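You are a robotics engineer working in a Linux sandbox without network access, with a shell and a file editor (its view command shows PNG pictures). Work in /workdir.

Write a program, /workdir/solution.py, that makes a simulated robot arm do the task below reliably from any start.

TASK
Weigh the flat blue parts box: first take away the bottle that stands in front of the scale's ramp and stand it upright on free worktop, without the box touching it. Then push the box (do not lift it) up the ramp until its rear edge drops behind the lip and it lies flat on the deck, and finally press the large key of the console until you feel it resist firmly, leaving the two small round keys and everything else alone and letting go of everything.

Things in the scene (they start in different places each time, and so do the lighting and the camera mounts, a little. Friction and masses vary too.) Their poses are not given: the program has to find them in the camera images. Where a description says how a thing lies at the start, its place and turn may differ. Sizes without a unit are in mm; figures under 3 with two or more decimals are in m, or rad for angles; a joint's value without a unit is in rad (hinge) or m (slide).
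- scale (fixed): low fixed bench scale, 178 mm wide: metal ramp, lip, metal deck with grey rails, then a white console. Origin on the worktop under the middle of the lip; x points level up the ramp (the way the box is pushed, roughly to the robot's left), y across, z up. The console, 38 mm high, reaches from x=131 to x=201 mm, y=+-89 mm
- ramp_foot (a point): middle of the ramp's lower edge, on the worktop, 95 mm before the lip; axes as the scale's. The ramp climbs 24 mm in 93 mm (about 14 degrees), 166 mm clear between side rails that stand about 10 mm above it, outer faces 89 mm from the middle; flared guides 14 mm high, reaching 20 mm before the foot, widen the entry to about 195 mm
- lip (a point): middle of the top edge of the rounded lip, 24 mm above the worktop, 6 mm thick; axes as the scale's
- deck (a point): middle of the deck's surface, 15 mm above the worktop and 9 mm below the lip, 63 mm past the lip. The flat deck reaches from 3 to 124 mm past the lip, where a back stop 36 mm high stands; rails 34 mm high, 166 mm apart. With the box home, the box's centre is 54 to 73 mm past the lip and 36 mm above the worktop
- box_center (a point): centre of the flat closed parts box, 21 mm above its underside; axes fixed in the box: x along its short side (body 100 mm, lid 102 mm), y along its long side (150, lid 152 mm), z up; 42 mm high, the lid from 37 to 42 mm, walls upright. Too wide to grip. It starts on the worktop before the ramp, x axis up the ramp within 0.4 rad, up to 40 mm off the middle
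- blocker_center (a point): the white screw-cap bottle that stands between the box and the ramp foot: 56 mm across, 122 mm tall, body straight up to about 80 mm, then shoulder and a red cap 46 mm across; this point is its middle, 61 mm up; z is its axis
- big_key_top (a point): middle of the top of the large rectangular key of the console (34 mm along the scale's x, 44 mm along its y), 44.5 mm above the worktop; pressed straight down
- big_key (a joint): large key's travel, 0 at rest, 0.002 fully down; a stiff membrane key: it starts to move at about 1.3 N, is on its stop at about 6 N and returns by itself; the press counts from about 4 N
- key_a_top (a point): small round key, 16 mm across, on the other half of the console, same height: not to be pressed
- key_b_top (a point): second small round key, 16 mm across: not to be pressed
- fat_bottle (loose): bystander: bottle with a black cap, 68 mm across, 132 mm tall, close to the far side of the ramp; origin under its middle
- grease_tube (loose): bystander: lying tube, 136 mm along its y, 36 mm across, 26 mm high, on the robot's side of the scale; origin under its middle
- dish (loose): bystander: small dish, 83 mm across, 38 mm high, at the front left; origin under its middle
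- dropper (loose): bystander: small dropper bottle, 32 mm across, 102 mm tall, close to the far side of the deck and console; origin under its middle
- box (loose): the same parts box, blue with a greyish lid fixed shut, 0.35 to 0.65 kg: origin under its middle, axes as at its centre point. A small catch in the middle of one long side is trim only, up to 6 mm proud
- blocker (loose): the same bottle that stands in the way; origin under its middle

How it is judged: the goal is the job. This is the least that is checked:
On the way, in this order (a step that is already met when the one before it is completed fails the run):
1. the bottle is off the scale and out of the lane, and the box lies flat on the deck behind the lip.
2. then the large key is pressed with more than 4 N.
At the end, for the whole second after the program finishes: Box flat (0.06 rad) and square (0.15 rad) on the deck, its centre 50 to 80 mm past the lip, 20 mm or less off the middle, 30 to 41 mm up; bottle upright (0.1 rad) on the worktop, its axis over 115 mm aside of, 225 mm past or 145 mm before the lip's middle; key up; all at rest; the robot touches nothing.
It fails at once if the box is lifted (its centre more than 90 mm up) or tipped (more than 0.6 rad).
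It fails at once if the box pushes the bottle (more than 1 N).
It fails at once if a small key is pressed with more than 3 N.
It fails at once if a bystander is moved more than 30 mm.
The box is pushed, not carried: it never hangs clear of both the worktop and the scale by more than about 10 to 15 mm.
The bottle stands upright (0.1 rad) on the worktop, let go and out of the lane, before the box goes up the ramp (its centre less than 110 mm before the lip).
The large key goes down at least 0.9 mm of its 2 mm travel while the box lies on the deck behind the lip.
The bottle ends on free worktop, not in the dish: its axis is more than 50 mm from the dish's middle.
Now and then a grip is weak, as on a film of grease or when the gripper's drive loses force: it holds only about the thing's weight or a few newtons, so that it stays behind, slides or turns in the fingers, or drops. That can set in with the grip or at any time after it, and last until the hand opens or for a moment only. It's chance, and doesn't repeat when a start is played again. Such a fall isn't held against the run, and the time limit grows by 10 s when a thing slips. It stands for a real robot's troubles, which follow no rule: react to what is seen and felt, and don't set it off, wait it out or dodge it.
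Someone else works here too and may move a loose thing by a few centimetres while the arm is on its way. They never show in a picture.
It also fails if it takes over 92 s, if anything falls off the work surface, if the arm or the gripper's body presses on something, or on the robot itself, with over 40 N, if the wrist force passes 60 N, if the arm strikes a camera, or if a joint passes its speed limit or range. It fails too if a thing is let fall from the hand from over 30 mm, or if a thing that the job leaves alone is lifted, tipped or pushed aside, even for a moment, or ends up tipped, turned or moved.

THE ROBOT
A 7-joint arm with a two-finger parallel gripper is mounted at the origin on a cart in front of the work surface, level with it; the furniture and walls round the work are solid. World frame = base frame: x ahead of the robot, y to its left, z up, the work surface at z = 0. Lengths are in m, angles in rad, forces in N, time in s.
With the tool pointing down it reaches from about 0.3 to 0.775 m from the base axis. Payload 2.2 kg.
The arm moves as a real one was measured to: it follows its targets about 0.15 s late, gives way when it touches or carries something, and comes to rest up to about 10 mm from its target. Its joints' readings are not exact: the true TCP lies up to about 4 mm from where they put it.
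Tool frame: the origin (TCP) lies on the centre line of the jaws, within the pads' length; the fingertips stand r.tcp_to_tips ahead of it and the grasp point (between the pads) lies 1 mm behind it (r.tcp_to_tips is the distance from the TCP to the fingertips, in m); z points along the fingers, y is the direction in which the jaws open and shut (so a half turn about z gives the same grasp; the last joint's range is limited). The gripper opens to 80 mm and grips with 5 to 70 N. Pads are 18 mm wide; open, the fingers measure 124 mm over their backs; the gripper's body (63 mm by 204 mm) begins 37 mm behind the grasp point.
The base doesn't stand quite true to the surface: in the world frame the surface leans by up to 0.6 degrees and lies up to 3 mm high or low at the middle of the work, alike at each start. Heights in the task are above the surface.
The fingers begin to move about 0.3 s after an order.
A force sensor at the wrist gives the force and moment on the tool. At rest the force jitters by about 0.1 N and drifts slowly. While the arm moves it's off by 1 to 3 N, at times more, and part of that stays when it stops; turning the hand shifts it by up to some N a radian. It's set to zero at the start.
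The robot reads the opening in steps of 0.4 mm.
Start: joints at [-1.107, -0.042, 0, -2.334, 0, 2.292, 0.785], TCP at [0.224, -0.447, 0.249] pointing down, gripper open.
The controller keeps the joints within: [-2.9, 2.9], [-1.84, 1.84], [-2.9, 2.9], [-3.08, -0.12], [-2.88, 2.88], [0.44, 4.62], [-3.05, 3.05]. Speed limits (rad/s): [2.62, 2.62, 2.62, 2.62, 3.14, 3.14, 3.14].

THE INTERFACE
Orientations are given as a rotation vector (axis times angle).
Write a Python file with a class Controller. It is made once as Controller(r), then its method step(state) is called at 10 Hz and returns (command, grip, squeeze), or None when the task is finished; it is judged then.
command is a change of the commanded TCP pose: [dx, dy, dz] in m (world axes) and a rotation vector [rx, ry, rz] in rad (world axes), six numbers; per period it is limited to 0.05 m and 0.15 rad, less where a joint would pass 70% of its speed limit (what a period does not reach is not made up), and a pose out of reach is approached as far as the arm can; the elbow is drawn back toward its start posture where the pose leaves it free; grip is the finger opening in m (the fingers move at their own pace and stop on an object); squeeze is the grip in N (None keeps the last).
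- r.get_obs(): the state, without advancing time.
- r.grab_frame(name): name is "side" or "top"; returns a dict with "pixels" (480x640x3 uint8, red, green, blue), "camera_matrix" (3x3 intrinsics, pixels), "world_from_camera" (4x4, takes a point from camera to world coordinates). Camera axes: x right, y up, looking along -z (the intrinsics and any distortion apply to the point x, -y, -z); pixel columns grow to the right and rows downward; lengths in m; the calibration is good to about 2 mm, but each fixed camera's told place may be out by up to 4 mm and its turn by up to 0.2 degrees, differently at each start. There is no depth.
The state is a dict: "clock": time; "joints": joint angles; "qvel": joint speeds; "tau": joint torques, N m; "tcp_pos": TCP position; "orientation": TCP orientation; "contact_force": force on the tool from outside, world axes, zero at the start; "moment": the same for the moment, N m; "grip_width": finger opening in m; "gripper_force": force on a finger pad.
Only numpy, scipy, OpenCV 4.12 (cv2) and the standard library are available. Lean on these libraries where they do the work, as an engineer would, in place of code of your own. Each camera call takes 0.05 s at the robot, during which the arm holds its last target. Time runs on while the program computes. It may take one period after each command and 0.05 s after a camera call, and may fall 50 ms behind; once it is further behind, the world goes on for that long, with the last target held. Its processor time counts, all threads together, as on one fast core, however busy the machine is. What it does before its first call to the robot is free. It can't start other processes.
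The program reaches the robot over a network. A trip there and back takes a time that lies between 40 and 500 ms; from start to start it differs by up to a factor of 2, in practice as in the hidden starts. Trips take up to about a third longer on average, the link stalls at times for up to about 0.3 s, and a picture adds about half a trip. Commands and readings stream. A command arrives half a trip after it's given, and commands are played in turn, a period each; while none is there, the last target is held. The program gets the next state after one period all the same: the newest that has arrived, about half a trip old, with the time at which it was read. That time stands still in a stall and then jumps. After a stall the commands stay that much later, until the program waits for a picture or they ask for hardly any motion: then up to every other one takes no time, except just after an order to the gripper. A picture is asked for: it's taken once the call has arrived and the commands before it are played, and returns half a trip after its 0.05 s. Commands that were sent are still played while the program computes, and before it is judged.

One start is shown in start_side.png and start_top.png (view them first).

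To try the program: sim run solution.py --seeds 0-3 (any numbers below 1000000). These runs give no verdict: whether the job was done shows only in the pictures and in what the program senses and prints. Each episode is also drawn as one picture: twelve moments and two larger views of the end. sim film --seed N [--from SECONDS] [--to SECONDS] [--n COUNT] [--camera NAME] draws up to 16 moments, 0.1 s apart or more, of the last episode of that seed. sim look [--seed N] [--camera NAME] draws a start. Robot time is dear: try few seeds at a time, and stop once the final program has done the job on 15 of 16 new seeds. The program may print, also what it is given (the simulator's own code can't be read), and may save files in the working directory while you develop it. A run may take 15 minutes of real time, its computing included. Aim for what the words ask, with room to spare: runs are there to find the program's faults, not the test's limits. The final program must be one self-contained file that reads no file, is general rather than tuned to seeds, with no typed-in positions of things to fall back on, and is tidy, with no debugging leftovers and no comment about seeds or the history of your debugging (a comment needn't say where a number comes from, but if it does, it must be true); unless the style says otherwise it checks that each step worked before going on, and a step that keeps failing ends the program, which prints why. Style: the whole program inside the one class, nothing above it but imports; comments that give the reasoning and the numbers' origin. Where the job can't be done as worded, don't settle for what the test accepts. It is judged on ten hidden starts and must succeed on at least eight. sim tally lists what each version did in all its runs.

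View /workdir/start_side.png

View /workdir/start_top.png

```bash
cd /workdir; ls -la; sim --help; sim run --help; sim look --help; sim film --help; nproc; python3 -c "import scipy,numpy,cv2;print(scipy.__version__,numpy.__version__)"; python3 -c "import matplotlib"
```

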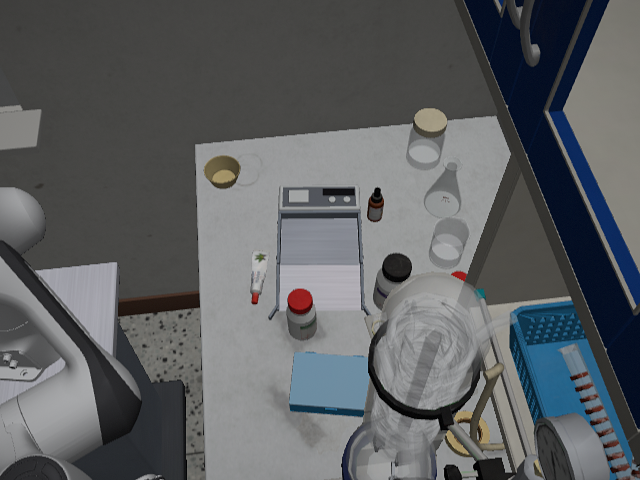

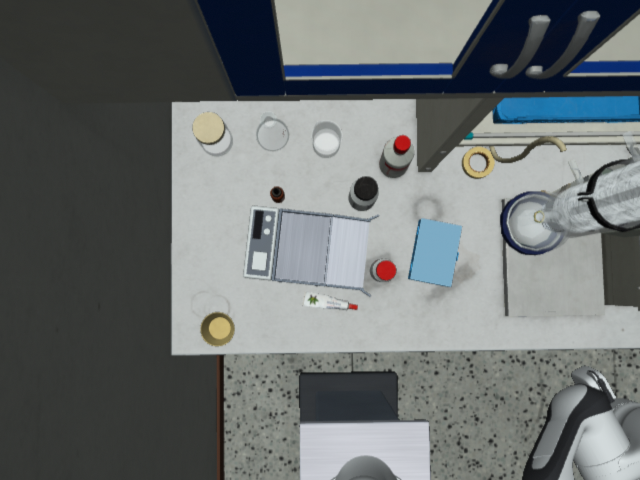

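```text
total 708
drwxr-xr-x  3 agent agent   4096 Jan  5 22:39 .
drwxr-xr-x 23 root  root    4096 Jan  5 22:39 ..
drwxr-xr-x  2 agent agent   4096 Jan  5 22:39 pics
-rw-r--r--  1 agent agent 369252 Jan  1  1970 start_side.png
-rw-r--r--  1 agent agent 339738 Jan  1  1970 start_top.png
usage: sim [-h] {run,look,film,tally} ...

positional arguments:
  {run,look,film,tally}

options:
  -h, --help            show this help message and exit
usage: sim run [-h] [--seeds SEEDS] [--film] program

positional arguments:
  program

options:
  -h, --help     show this help message and exit
  --seeds SEEDS
  --film
usage: sim look [-h] [--seed SEED] [--camera CAMERA]

options:
  -h, --help       show this help message and exit
  --seed SEED
  --camera CAMERA
usage: sim film [-h] [--seed SEED] [--from START] [--to STOP] [--n N]
                [--camera CAMERA]

options:
  -h, --help       show this help message and exit
  --seed SEED
  --from START
  --to STOP
  --n N
  --camera CAMERA
4
1.16.1 2.3.5
Traceback (most recent call last):
  File "<string>", line 1, in <module>
    import matplotlib
ModuleNotFoundError: No module named 'matplotlib'
```

```bash
cd /workdir; mkdir -p data; cat > grab.py <<'E'
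import numpy as np, pickle, time, os
class Controller:
    def __init__(s,r):
        s.r=r
    def step(s,st):
        r=s.r
        d={n:r.grab_frame(n) for n in('top','side')}
        d['st']=st
        print(st, r.tcp_to_tips, [a for a in dir(r) if a[0]!='_'])
        for n in ('top','side'): print({k:v for k,v in d[n].items() if k!='pixels'})
        f='data/g_%d.pkl'%time.time_ns()
        print(f)
        pickle.dump(d,open(f,'wb'))
        return None
E
time sim run grab.py --seeds 0-1; ls data pics; sim look --seed 2; sim tally
```

```text
seed 0: ran (1.58 s)
  peaks (forces smoothed over 0.04 s; joint_speed as a share of its limit): {'wrist_N': 0.05, 'joint_speed': 0.0}
  printed:
    {'clock': 0.0, 'joints': array([-1.10710898e+00, -4.25911203e-02,  1.17196422e-04, -2.33721129e+00,
            2.36884593e-08,  2.29222166e+00,  7.85416978e-01]), 'qvel': array([-0.00330499, -0.00105233, -0.00316044,  0.00074097,  0.00143361,
            0.00478467,  0.00046677]), 'tau': array([ -0.22458028, -27.03834451,  -0.2664018 ,  21.31175618,
             0.47504438,   2.45330475,   0.0406695 ]), 'tcp_pos': array([ 0.2231499 , -0.44612581,  0.2483254 ]), 'orientation': array([-2.67144099,  1.65078875,  0.0032079 ]), 'contact_force': array([0., 0., 0.]), 'moment': array([-0.00160423, -0.00103768, -0.00241302]), 'gripper_force': 0.0, 'grip_width': 0.080514} 0.008 ['Unreachable', 'get_obs', 'grab_frame', 'tcp_to_tips']
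    {'camera_matrix': array([[589.58715103,   0.        , 316.4200274 ],
           [  0.        , 589.58715103, 251.77635585],
           [  0.        ,   0.        ,   1.        ]]), 'world_from_camera': array([[ 4.10285320e-03,  9.97619917e-01, -6.88307153e-02,
             4.81459683e-01],
           [-9.99991583e-01,  4.09338375e-03, -2.78618442e-04,
             1.28443474e-01],
           [ 3.79522521e-06,  6.88312791e-02,  9.97628315e-01,
             1.47257800e+00],
           [ 0.00000000e+00,  0.00000000e+00,  0.00000000e+00,
             1.00000000e+00]])}
    {'camera_matrix': array([[656.25811839,   0.        , 311.52005802],
           [  0.        , 656.25811839, 239.92097998],
           [  0.        ,   0.        ,   1.        ]]), 'world_from_camera': array([[ 0.98551571,  0.14413636, -0.08935043,  0.4432338 ],
           [-0.16950927,  0.82160121, -0.54427755, -0.61035558],
           [-0.00503976,  0.5515398 ,  0.83413335,  1.15599863],
           [ 0.        ,  0.        ,  0.        ,  1.        ]])}
    data/g_1799215259708004138.pkl
seed 1: ran (1.53 s)
  peaks (forces smoothed over 0.04 s; joint_speed as a share of its limit): {'wrist_N': 0.05, 'joint_speed': 0.0}
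  printed:
    {'clock': 0.0, 'joints': array([-1.10709812e+00, -4.25811701e-02,  1.02054910e-04, -2.33722210e+00,
            3.09075085e-06,  2.29225037e+00,  7.85395518e-01]), 'qvel': array([-0.0028325 ,  0.00014761,  0.00300407,  0.00353618,  0.00183919,
            0.00233209,  0.00139246]), 'tau': array([ -0.22404678, -27.03437479,  -0.26449341,  21.3164817 ,
             0.47858056,   2.4548294 ,   0.04060735]), 'tcp_pos': array([ 0.2231487 , -0.44612737,  0.2483183 ]), 'orientation': array([-2.67145492,  1.65076938,  0.00319481]), 'contact_force': array([0., 0., 0.]), 'moment': array([ 0.00238119, -0.00544806,  0.00161186]), 'gripper_force': 0.0, 'grip_width': 0.080514} 0.008 ['Unreachable', 'get_obs', 'grab_frame', 'tcp_to_tips']
    {'camera_matrix': array([[589.58715103,   0.        , 316.4200274 ],
           [  0.        , 589.58715103, 251.77635585],
           [  0.        ,   0.        ,   1.        ]]), 'world_from_camera': array([[-0.0194303 ,  0.99876361, -0.0457571 ,  0.48373408],
           [-0.99980032, -0.01919604,  0.00555348,  0.11700253],
           [ 0.00466826,  0.04585587,  0.99893716,  1.46968322],
           [ 0.        ,  0.        ,  0.        ,  1.        ]])}
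    {'camera_matrix': array([[656.25811839,   0.        , 311.52005802],
           [  0.        , 656.25811839, 239.92097998],
           [  0.        ,   0.        ,   1.        ]]), 'world_from_camera': array([[ 0.99036191,  0.11619273, -0.07538258,  0.46056442],
           [-0.13848249,  0.84023234, -0.52424443, -0.60519283],
           [ 0.00242549,  0.52963088,  0.84822476,  1.17911729],
           [ 0.        ,  0.        ,  0.        ,  1.        ]])}
    data/g_1799215259620762313.pkl
2 run
data:
g_1799215259620762313.pkl
g_1799215259708004138.pkl

pics:
picture: /workdir/pics/look_1.png
version 1, grab.py: 2 runs, on seeds 0-1; peak wrist force 0 N, highest fall 0 mm, largest shift of a thing to be left alone 1 mm
The program as it stands hasn't run.

real	0m9.072s
user	0m0.045s
sys	0m0.017s
```

```bash
cd /workdir; sed -i '/print(st/d;/for n in (.top.,.side.): print/d' grab.py; rm data/*; sim run grab.py --seeds 0-23 > g.log; python3 - <<'E'
import re,os,pickle,cv2,numpy as np
t=open('g.log').read()
for s,f in re.findall(r'seed (\d+):.*?(data/g_\d+.pkl)',t,re.S): os.rename(f,f'data/s{s}.pkl')
D=[pickle.load(open(f'data/s{i}.pkl','rb')) for i in range(24)]
for k in range(2):
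  ims=[d['top']['pixels'][80:380,150:600,::-1] for d in D[12*k:12*k+12]]
  cv2.imwrite(f'pics/tops{k}.png',np.vstack([np.hstack(ims[i*3:i*3+3]) for i in range(4)]))
ims=[d['side']['pixels'][100:480,160:540,::-1] for d in D]
cv2.imwrite('pics/sides.png',np.vstack([np.hstack(ims[i*4:i*4+4]) for i in range(3)]))
E
ls pics; tail -5 g.log
```

View /workdir/pics/tops0.png

View /workdir/pics/tops1.png

View /workdir/pics/sides.png

View /workdir/pics/look_1.png

```text
look_1.png
sides.png
tops0.png
tops1.png
seed 23: ran (1.53 s)
  peaks (forces smoothed over 0.04 s; joint_speed as a share of its limit): {'wrist_N': 0.05, 'joint_speed': 0.0}
  printed:
    data/g_1799215381893804282.pkl
24 run
```

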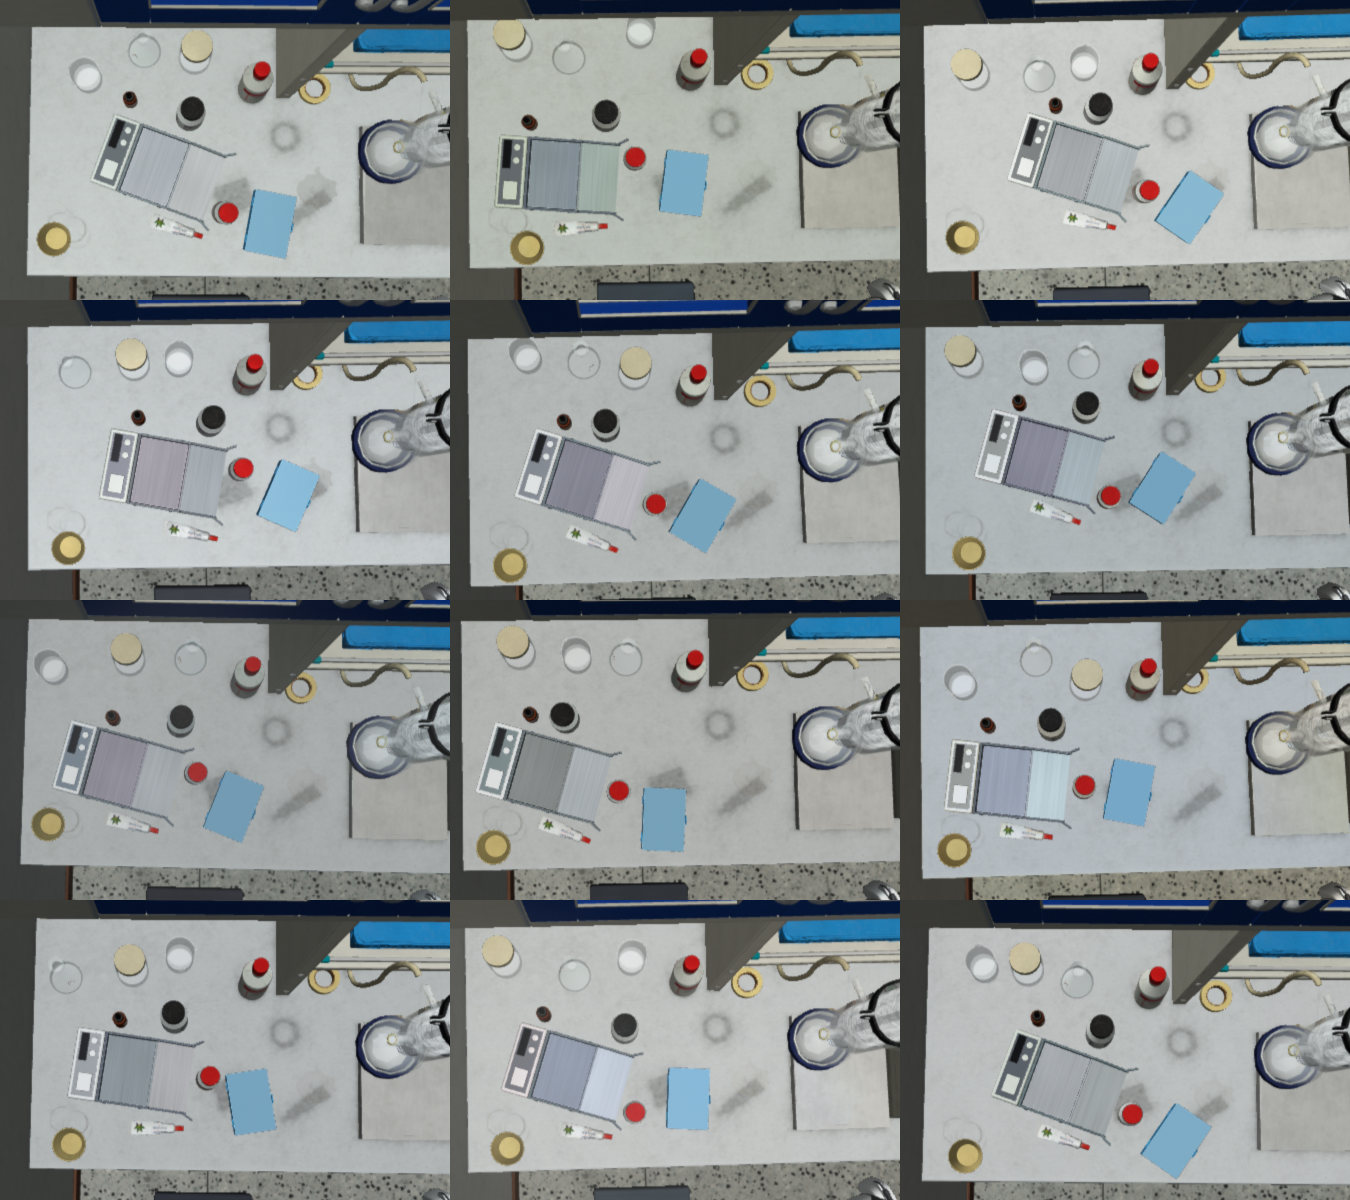

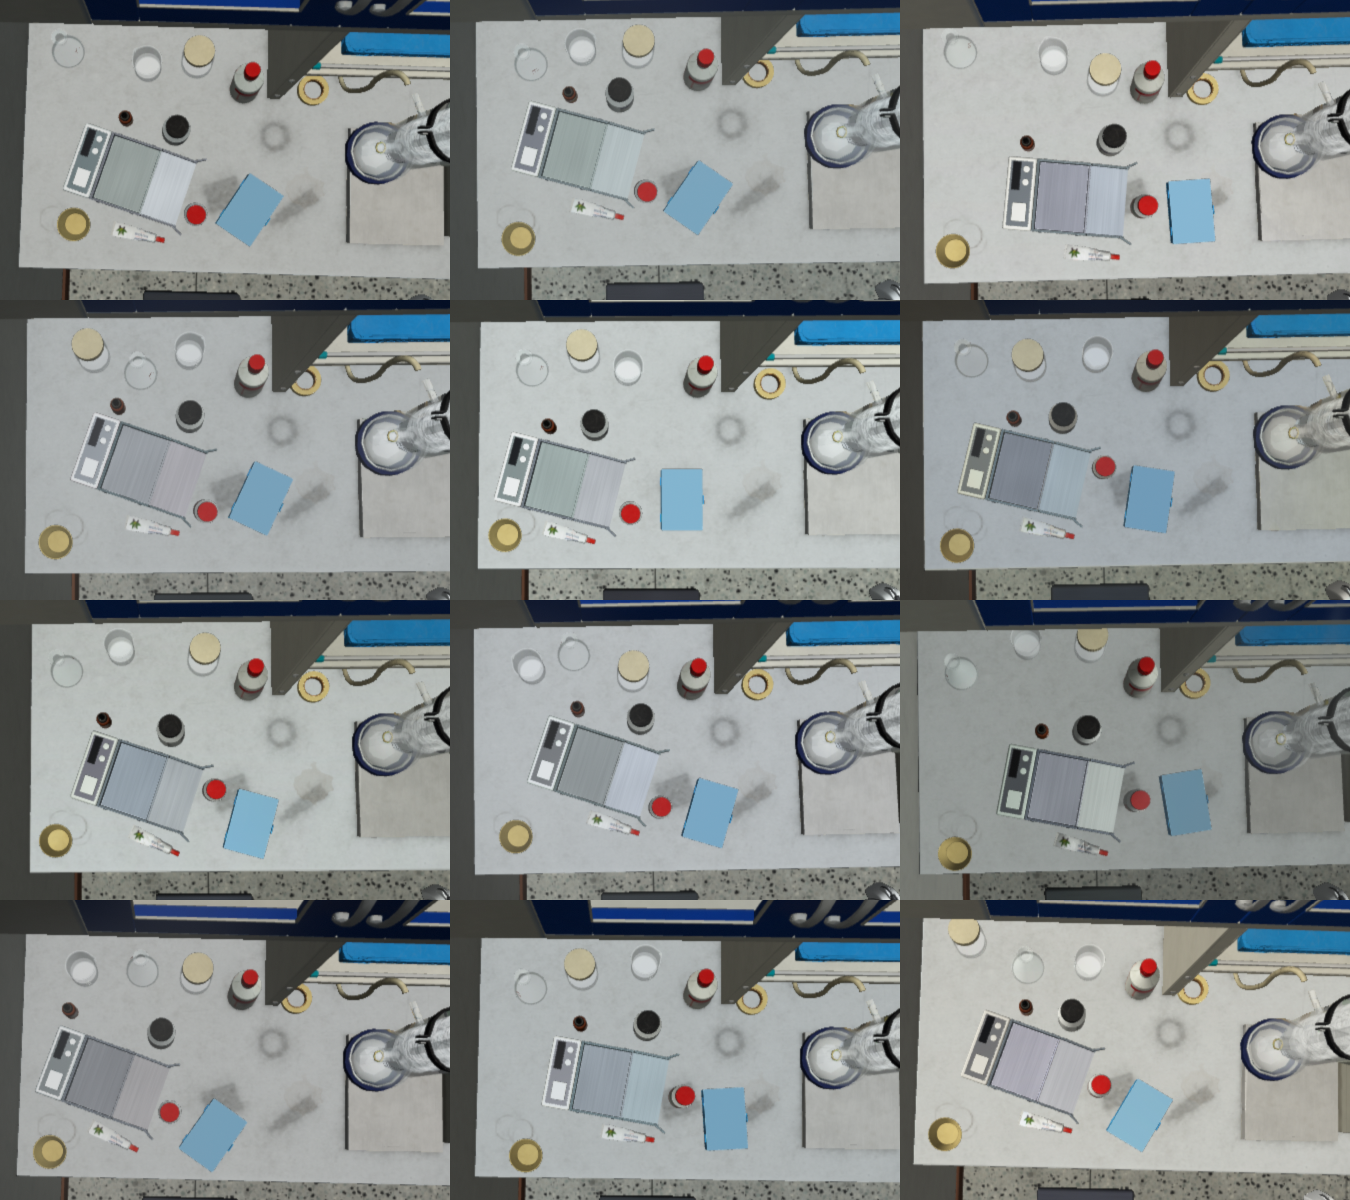

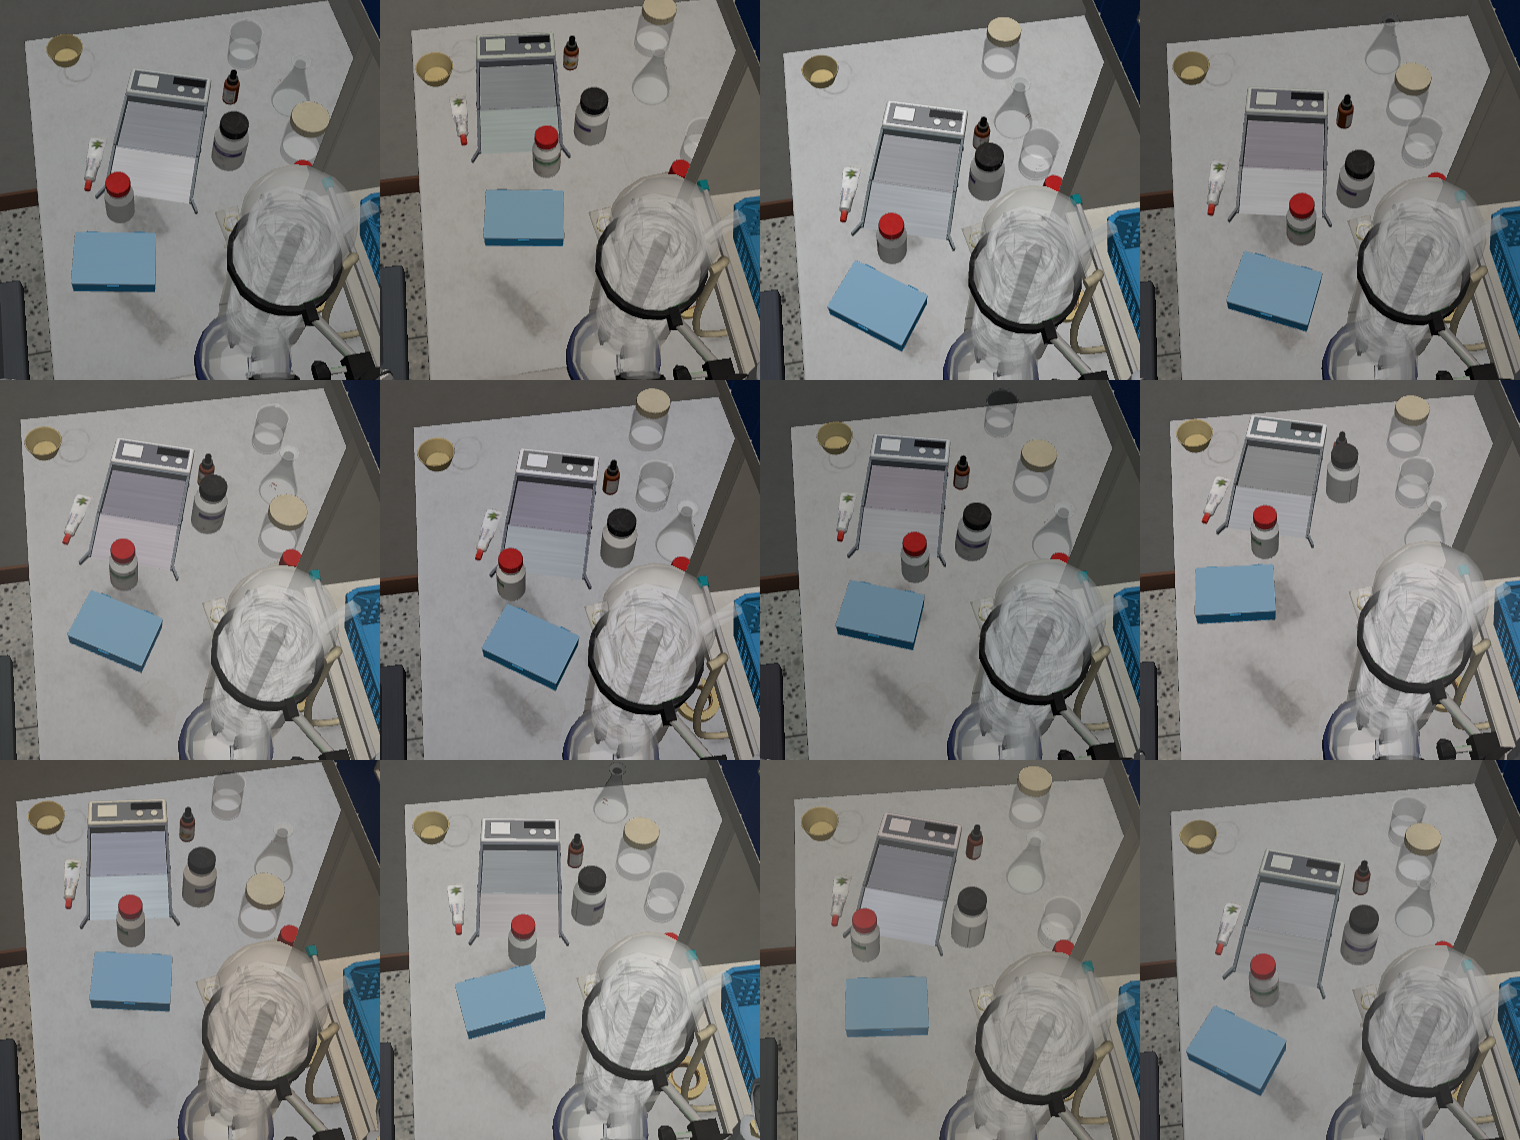

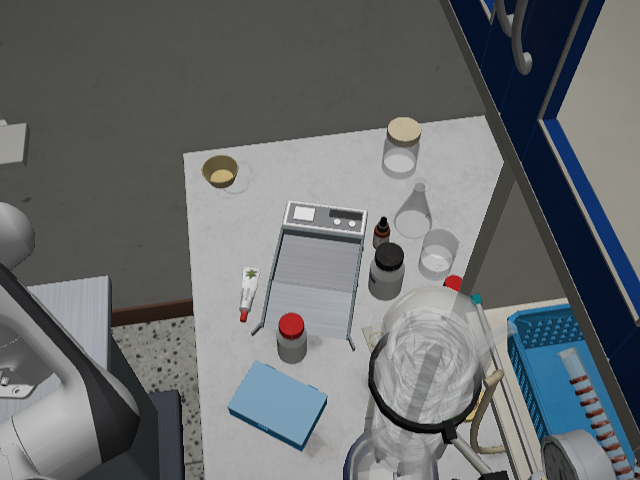

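```bash
cd /workdir; cat > u.py <<'E'
import pickle,cv2,numpy as np
def load(i): return pickle.load(open(f'data/s{i}.pkl','rb'))
def proj(f,P):
    T=f['world_from_camera'];K=f['camera_matrix']
    c=(np.asarray(P)-T[:3,3])@T[:3,:3]*[1,-1,-1]
    return (c@K.T)[...,:2]/c[...,2:]
def ray(f,uv):
    T=f['world_from_camera'];K=f['camera_matrix']
    d=T[:3,:3]@(np.linalg.solve(K,[uv[0],uv[1],1])*[1,-1,-1]);return T[:3,3],d/np.linalg.norm(d)
def tri(d,a,b):
    o1,d1=ray(d['top'],a);o2,d2=ray(d['side'],b)
    t=np.linalg.lstsq(np.c_[d1,-d2],o2-o1,rcond=None)[0]
    return o1+t[0]*d1,o2+t[1]*d2
def rect(f,z,x0,x1,y0,y1,res):
    X,Y=np.meshgrid(np.arange(x0,x1,res),np.arange(y1,y0,-res))
    uv=proj(f,np.dstack([X,Y,X*0+z])).astype(np.float32)
    return cv2.remap(f['pixels'],uv[...,0],uv[...,1],cv2.INTER_CUBIC)[...,::-1].copy()
E
python3 - <<'E'
from u import *
d=load(0)
o=[]
for n in('top','side'):
    im=rect(d[n],0,.2,1,-.6,.7,.001)
    for x in range(2,10):
        cv2.line(im,(x*100-200,0),(x*100-200,1300),(0,255,0),1);cv2.putText(im,str(x/10),(x*100-200,12),0,.5,(0,0,255))
    for y in range(-6,7):
        cv2.line(im,(0,700-y*100),(800,700-y*100),(0,255,0),1);cv2.putText(im,str(y/10),(0,700-y*100),0,.5,(0,0,255))
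    o.append(im)
cv2.imwrite('pics/r.png',np.hstack(o))
d=load(1)
cv2.imwrite('pics/r2.png',np.hstack([rect(d[n],.04,.33,.68,-.12,.56,.0005) for n in('top','side')]))
E
```

View /workdir/pics/r.png

View /workdir/pics/r2.png

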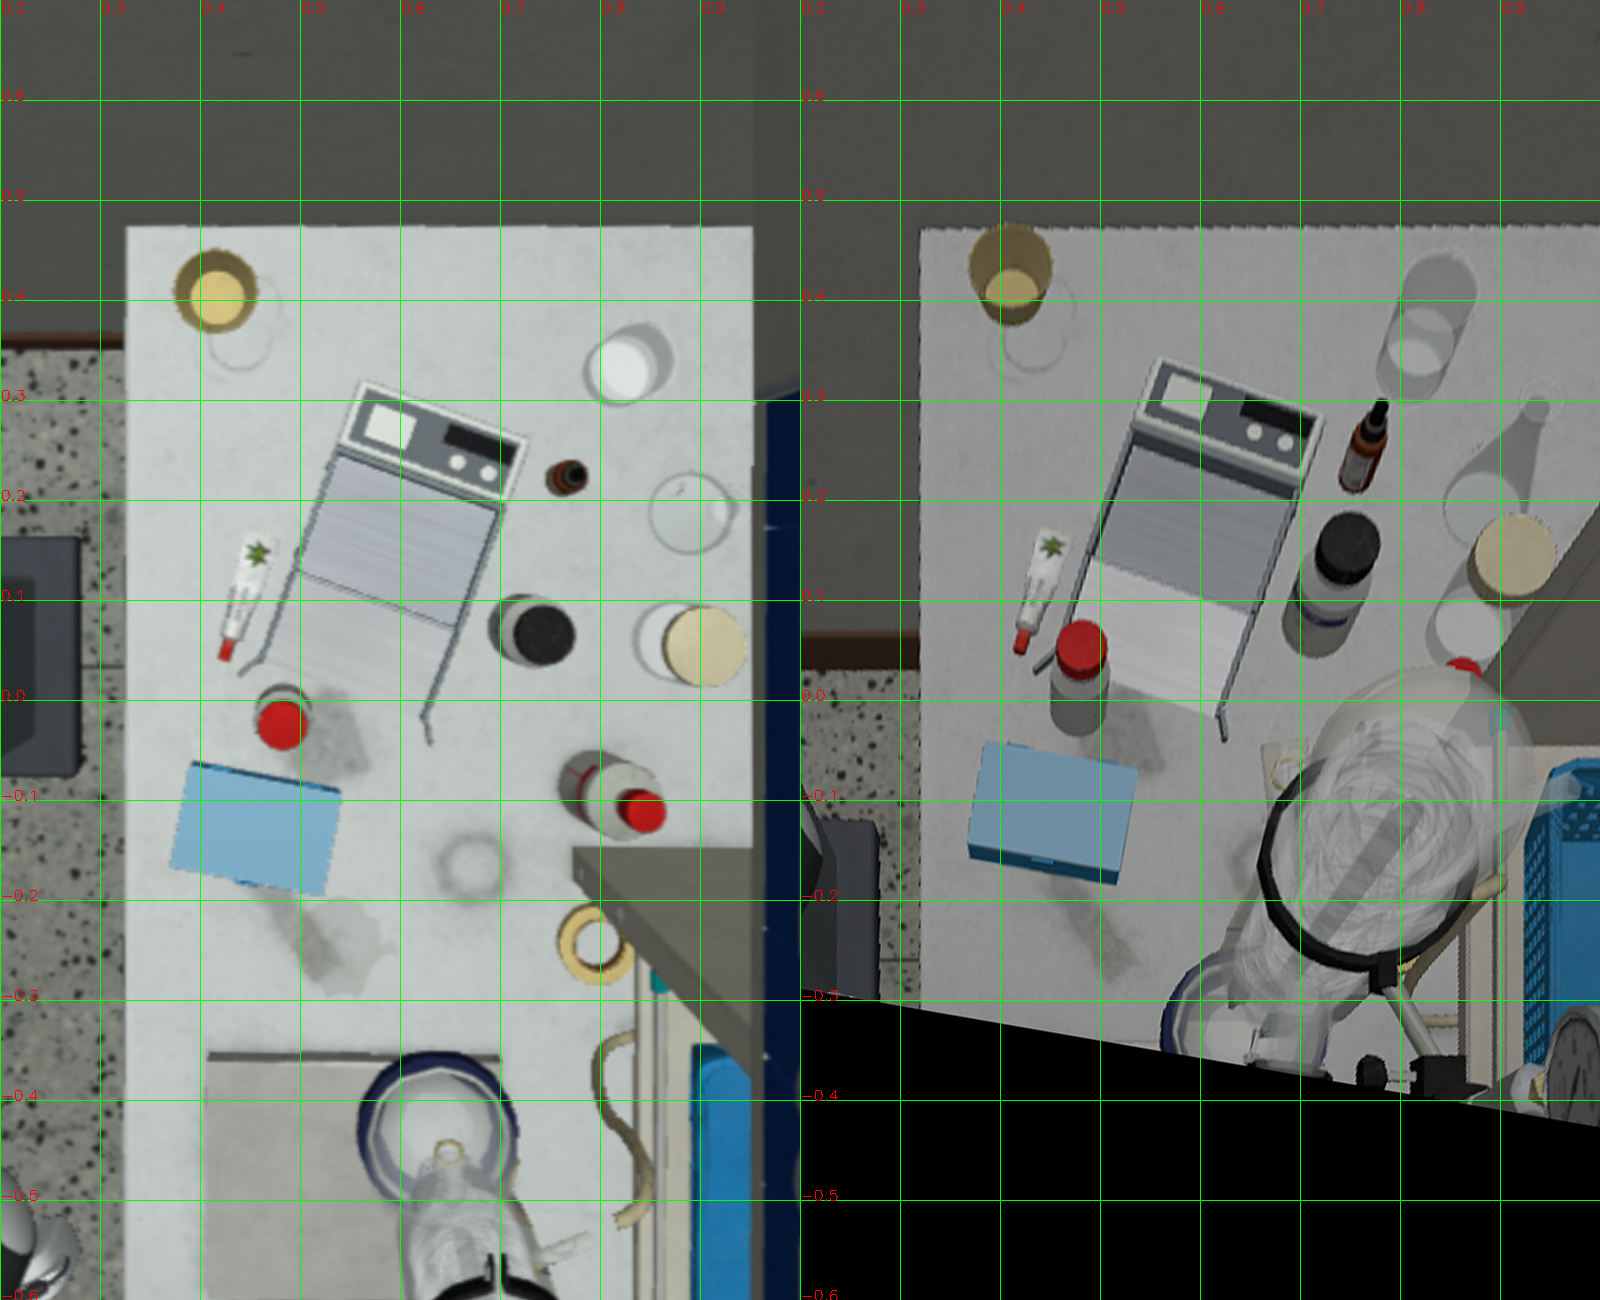

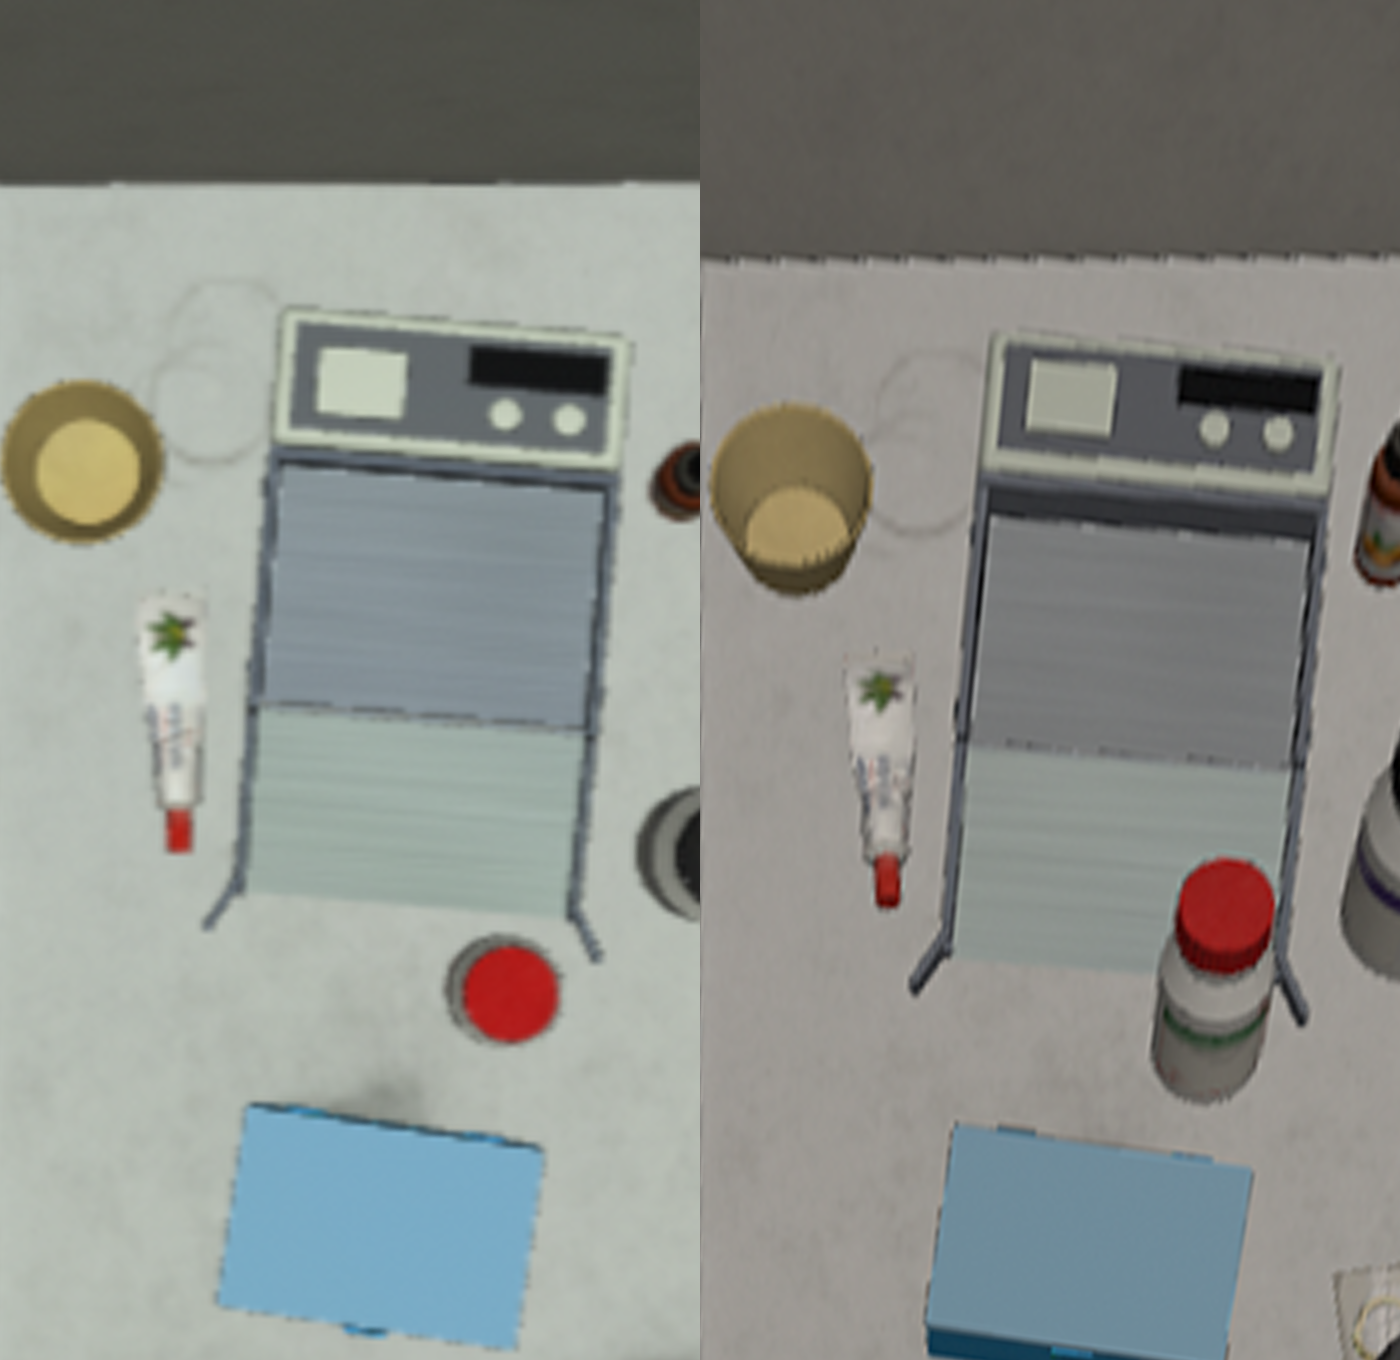

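```bash
cd /workdir; cat > p1.py <<'E'
from u import *
import time
from scipy import ndimage as ni, optimize as op
def R(a): return np.array([[np.cos(a),-np.sin(a)],[np.sin(a),np.cos(a)]])
def samp(f,ch,P):
    uv=proj(f,P).astype(np.float32); return cv2.remap(ch,uv[...,0],uv[...,1],cv2.INTER_LINEAR)
def pat(x,y):
    t=np.ones_like(x); t[(abs(x)<.027)&(abs(y)<.080)]=.45
    t[x<-.035]=.45
    t[(abs(x)<.017)&(abs(y-.045)<.022)]=1
    t[(abs(x-.014)<.01)&(abs(y+.043)<.034)]=.05
    for k in(-.028,-.059): t[np.hypot(x+.012,y-k)<.008]=1
    return t.astype(np.float32)
def coarse(f):
    g=f['pixels'].astype(np.float32).mean(2);res=.003
    X,Y=np.mgrid[.3:.85:res,-.3:.55:res];im=samp(f,g,np.dstack([X,Y,X*0+.04]))
    u,v=np.mgrid[-32:33,-32:33]*res;best=(-1,)
    for a in np.pi/2+np.arange(-.7,.71,.05):
        x=u*np.cos(a)+v*np.sin(a);y=-u*np.sin(a)+v*np.cos(a)
        s=cv2.matchTemplate(im,pat(x,y),cv2.TM_CCOEFF_NORMED,mask=((abs(x)<.034)&(abs(y)<.088)).astype(np.float32))
        _,m,_,l=cv2.minMaxLoc(np.nan_to_num(s,posinf=0))
        if m>best[0]: best=(m,X[l[1]+32,0],Y[0,l[0]+32],a)
    return best
def fine(f,p):
    g=f['pixels'].astype(np.float32).mean(2)
    x,y=np.mgrid[-.0325:.033:.001,-.0855:.086:.001];t=cv2.GaussianBlur(pat(x,y),(0,0),1.2).ravel();t=(t-t.mean())/t.std()
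    def r(p):
        v=samp(f,g,np.dstack([np.dstack([x,y])@R(p[2]).T+p[:2],x*0+.04])).ravel();return (v-v.mean())/v.std()-t
    return op.minimize(lambda p:(r(p)**2).mean(),p,method='Nelder-Mead',options=dict(initial_simplex=p+np.r_[np.zeros((1,3)),np.diag([.003,.003,.03])],xatol=1e-4)).x
if __name__=='__main__':
  A={};ims=[]
  for i in range(24):
    d=load(i);t=time.process_time();b=coarse(d['top']);t=time.process_time()-t
    p=fine(d['top'],np.array(b[1:]));q=fine(d['side'],p)
    print(i,round(b[0],2),round(t,2),p.round(3),((q-p)*1000).round(1))
    for n,pp in(('top',p),('side',q)):
        x,y=np.mgrid[.05:-.30:-.00025,.11:-.11:-.00025]
        A[n]=A.get(n,0)+samp(d[n],d[n]['pixels'],np.dstack([np.dstack([x,y])@R(pp[2]).T+pp[:2],x*0+.038]))/24.
    x,y=np.mgrid[.25:-.40:-.002,.25:-.25:-.002]
    im=samp(d['top'],d['top']['pixels'],np.dstack([np.dstack([x-.166,y])@R(p[2]).T+p[:2],x*0+.132]))
    m=cv2.morphologyEx((im.max(2)<70).astype(np.uint8),cv2.MORPH_OPEN,np.ones((15,15)))>0
    print('    fat',x[m].mean().round(3),y[m].mean().round(3))
  cv2.imwrite('pics/avg.png',np.hstack(list(A.values()))[...,::-1])
E
python3 p1.py
```

View /workdir/pics/avg.png

```text
0 0.93 0.33 [0.63  0.255 1.224] [-6.1 -0.3 -2.4]
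    fat 0.023 -0.147
1 0.92 0.32 [0.556 0.366 1.487] [ 4.6 -9.7 -2.7]
    fat -0.057 -0.147
2 0.87 0.33 [0.622 0.205 1.246] [-1.6  2.7  0.8]
    fat 0.032 -0.141
3 0.85 0.25 [0.579 0.236 1.385] [ 1.8 -1.9 -4.4]
    fat -0.039 -0.143
4 0.86 0.23 [0.608 0.299 1.24 ] [ 0.8 -8.5  3.4]
    fat -0.167 0.157
5 0.86 0.2 [0.64  0.287 1.299] [-2.   0.5  1.2]
    fat -0.088 -0.173
6 0.89 0.3 [0.591 0.337 1.329] [ 5.7  3.8 -5.6]
    fat -0.097 0.163
7 0.9 0.28 [0.586 0.375 1.288] [-0.8  2.2 -3.2]
    fat -0.031 0.168
8 0.84 0.27 [0.571 0.363 1.441] [ 1.8 -1.4 -2.3]
    fat 0.091 0.107
9 0.83 0.2 [0.588 0.331 1.436] [-9.  -1.2 -1.3]
    fat -0.031 -0.142
10 0.92 0.22 [0.601 0.324 1.263] [-2.7  3.  -0.7]
    fat -0.102 -0.049
11 0.92 0.22 [0.596 0.24  1.23 ] [6.8 2.3 2.9]
    fat -0.051 -0.052
12 0.9 0.24 [0.594 0.308 1.271] [-2.7 -3.   2.8]
    fat -0.18 0.162
13 0.9 0.23 [0.646 0.327 1.297] [-10.2  -3.5  -5.8]
    fat -0.015 -0.153
14 0.92 0.26 [0.534 0.234 1.465] [ 0.7 -9.2 -1. ]
    fat -0.061 0.138
15 0.86 0.21 [0.622 0.296 1.234] [-0.8 -3.3 -5. ]
    fat -0.185 0.131
16 0.91 0.33 [0.567 0.368 1.318] [ 6.4 -0.1  1.8]
    fat -0.216 0.173
17 0.89 0.28 [0.584 0.331 1.324] [-0.1 -9.  -0.8]
    fat -0.128 0.171
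18 0.87 0.35 [0.583 0.309 1.246] [-3.5 -0.3 -4.6]
    fat -0.109 0.128
19 0.89 0.28 [0.624 0.277 1.243] [-1.  -6.2 -0.9]
    fat -0.146 0.073
20 0.92 0.28 [0.546 0.219 1.373] [ 3.1 -2.   1.5]
    fat -0.061 0.162
21 0.89 0.24 [0.609 0.372 1.247] [-7.  -9.1 -3.5]
    fat -0.25 0.176
22 0.88 0.21 [0.583 0.253 1.403] [0.7 4.4 0. ]
    fat -0.065 -0.04
23 0.88 0.22 [0.619 0.296 1.247] [-7.3  0.6  2. ]
    fat -0.009 -0.142
[ WARN:0@17.982] global loadsave.cpp:1063 imwrite_ Unsupported depth image for selected encoder is fallbacked to CV_8U.
```

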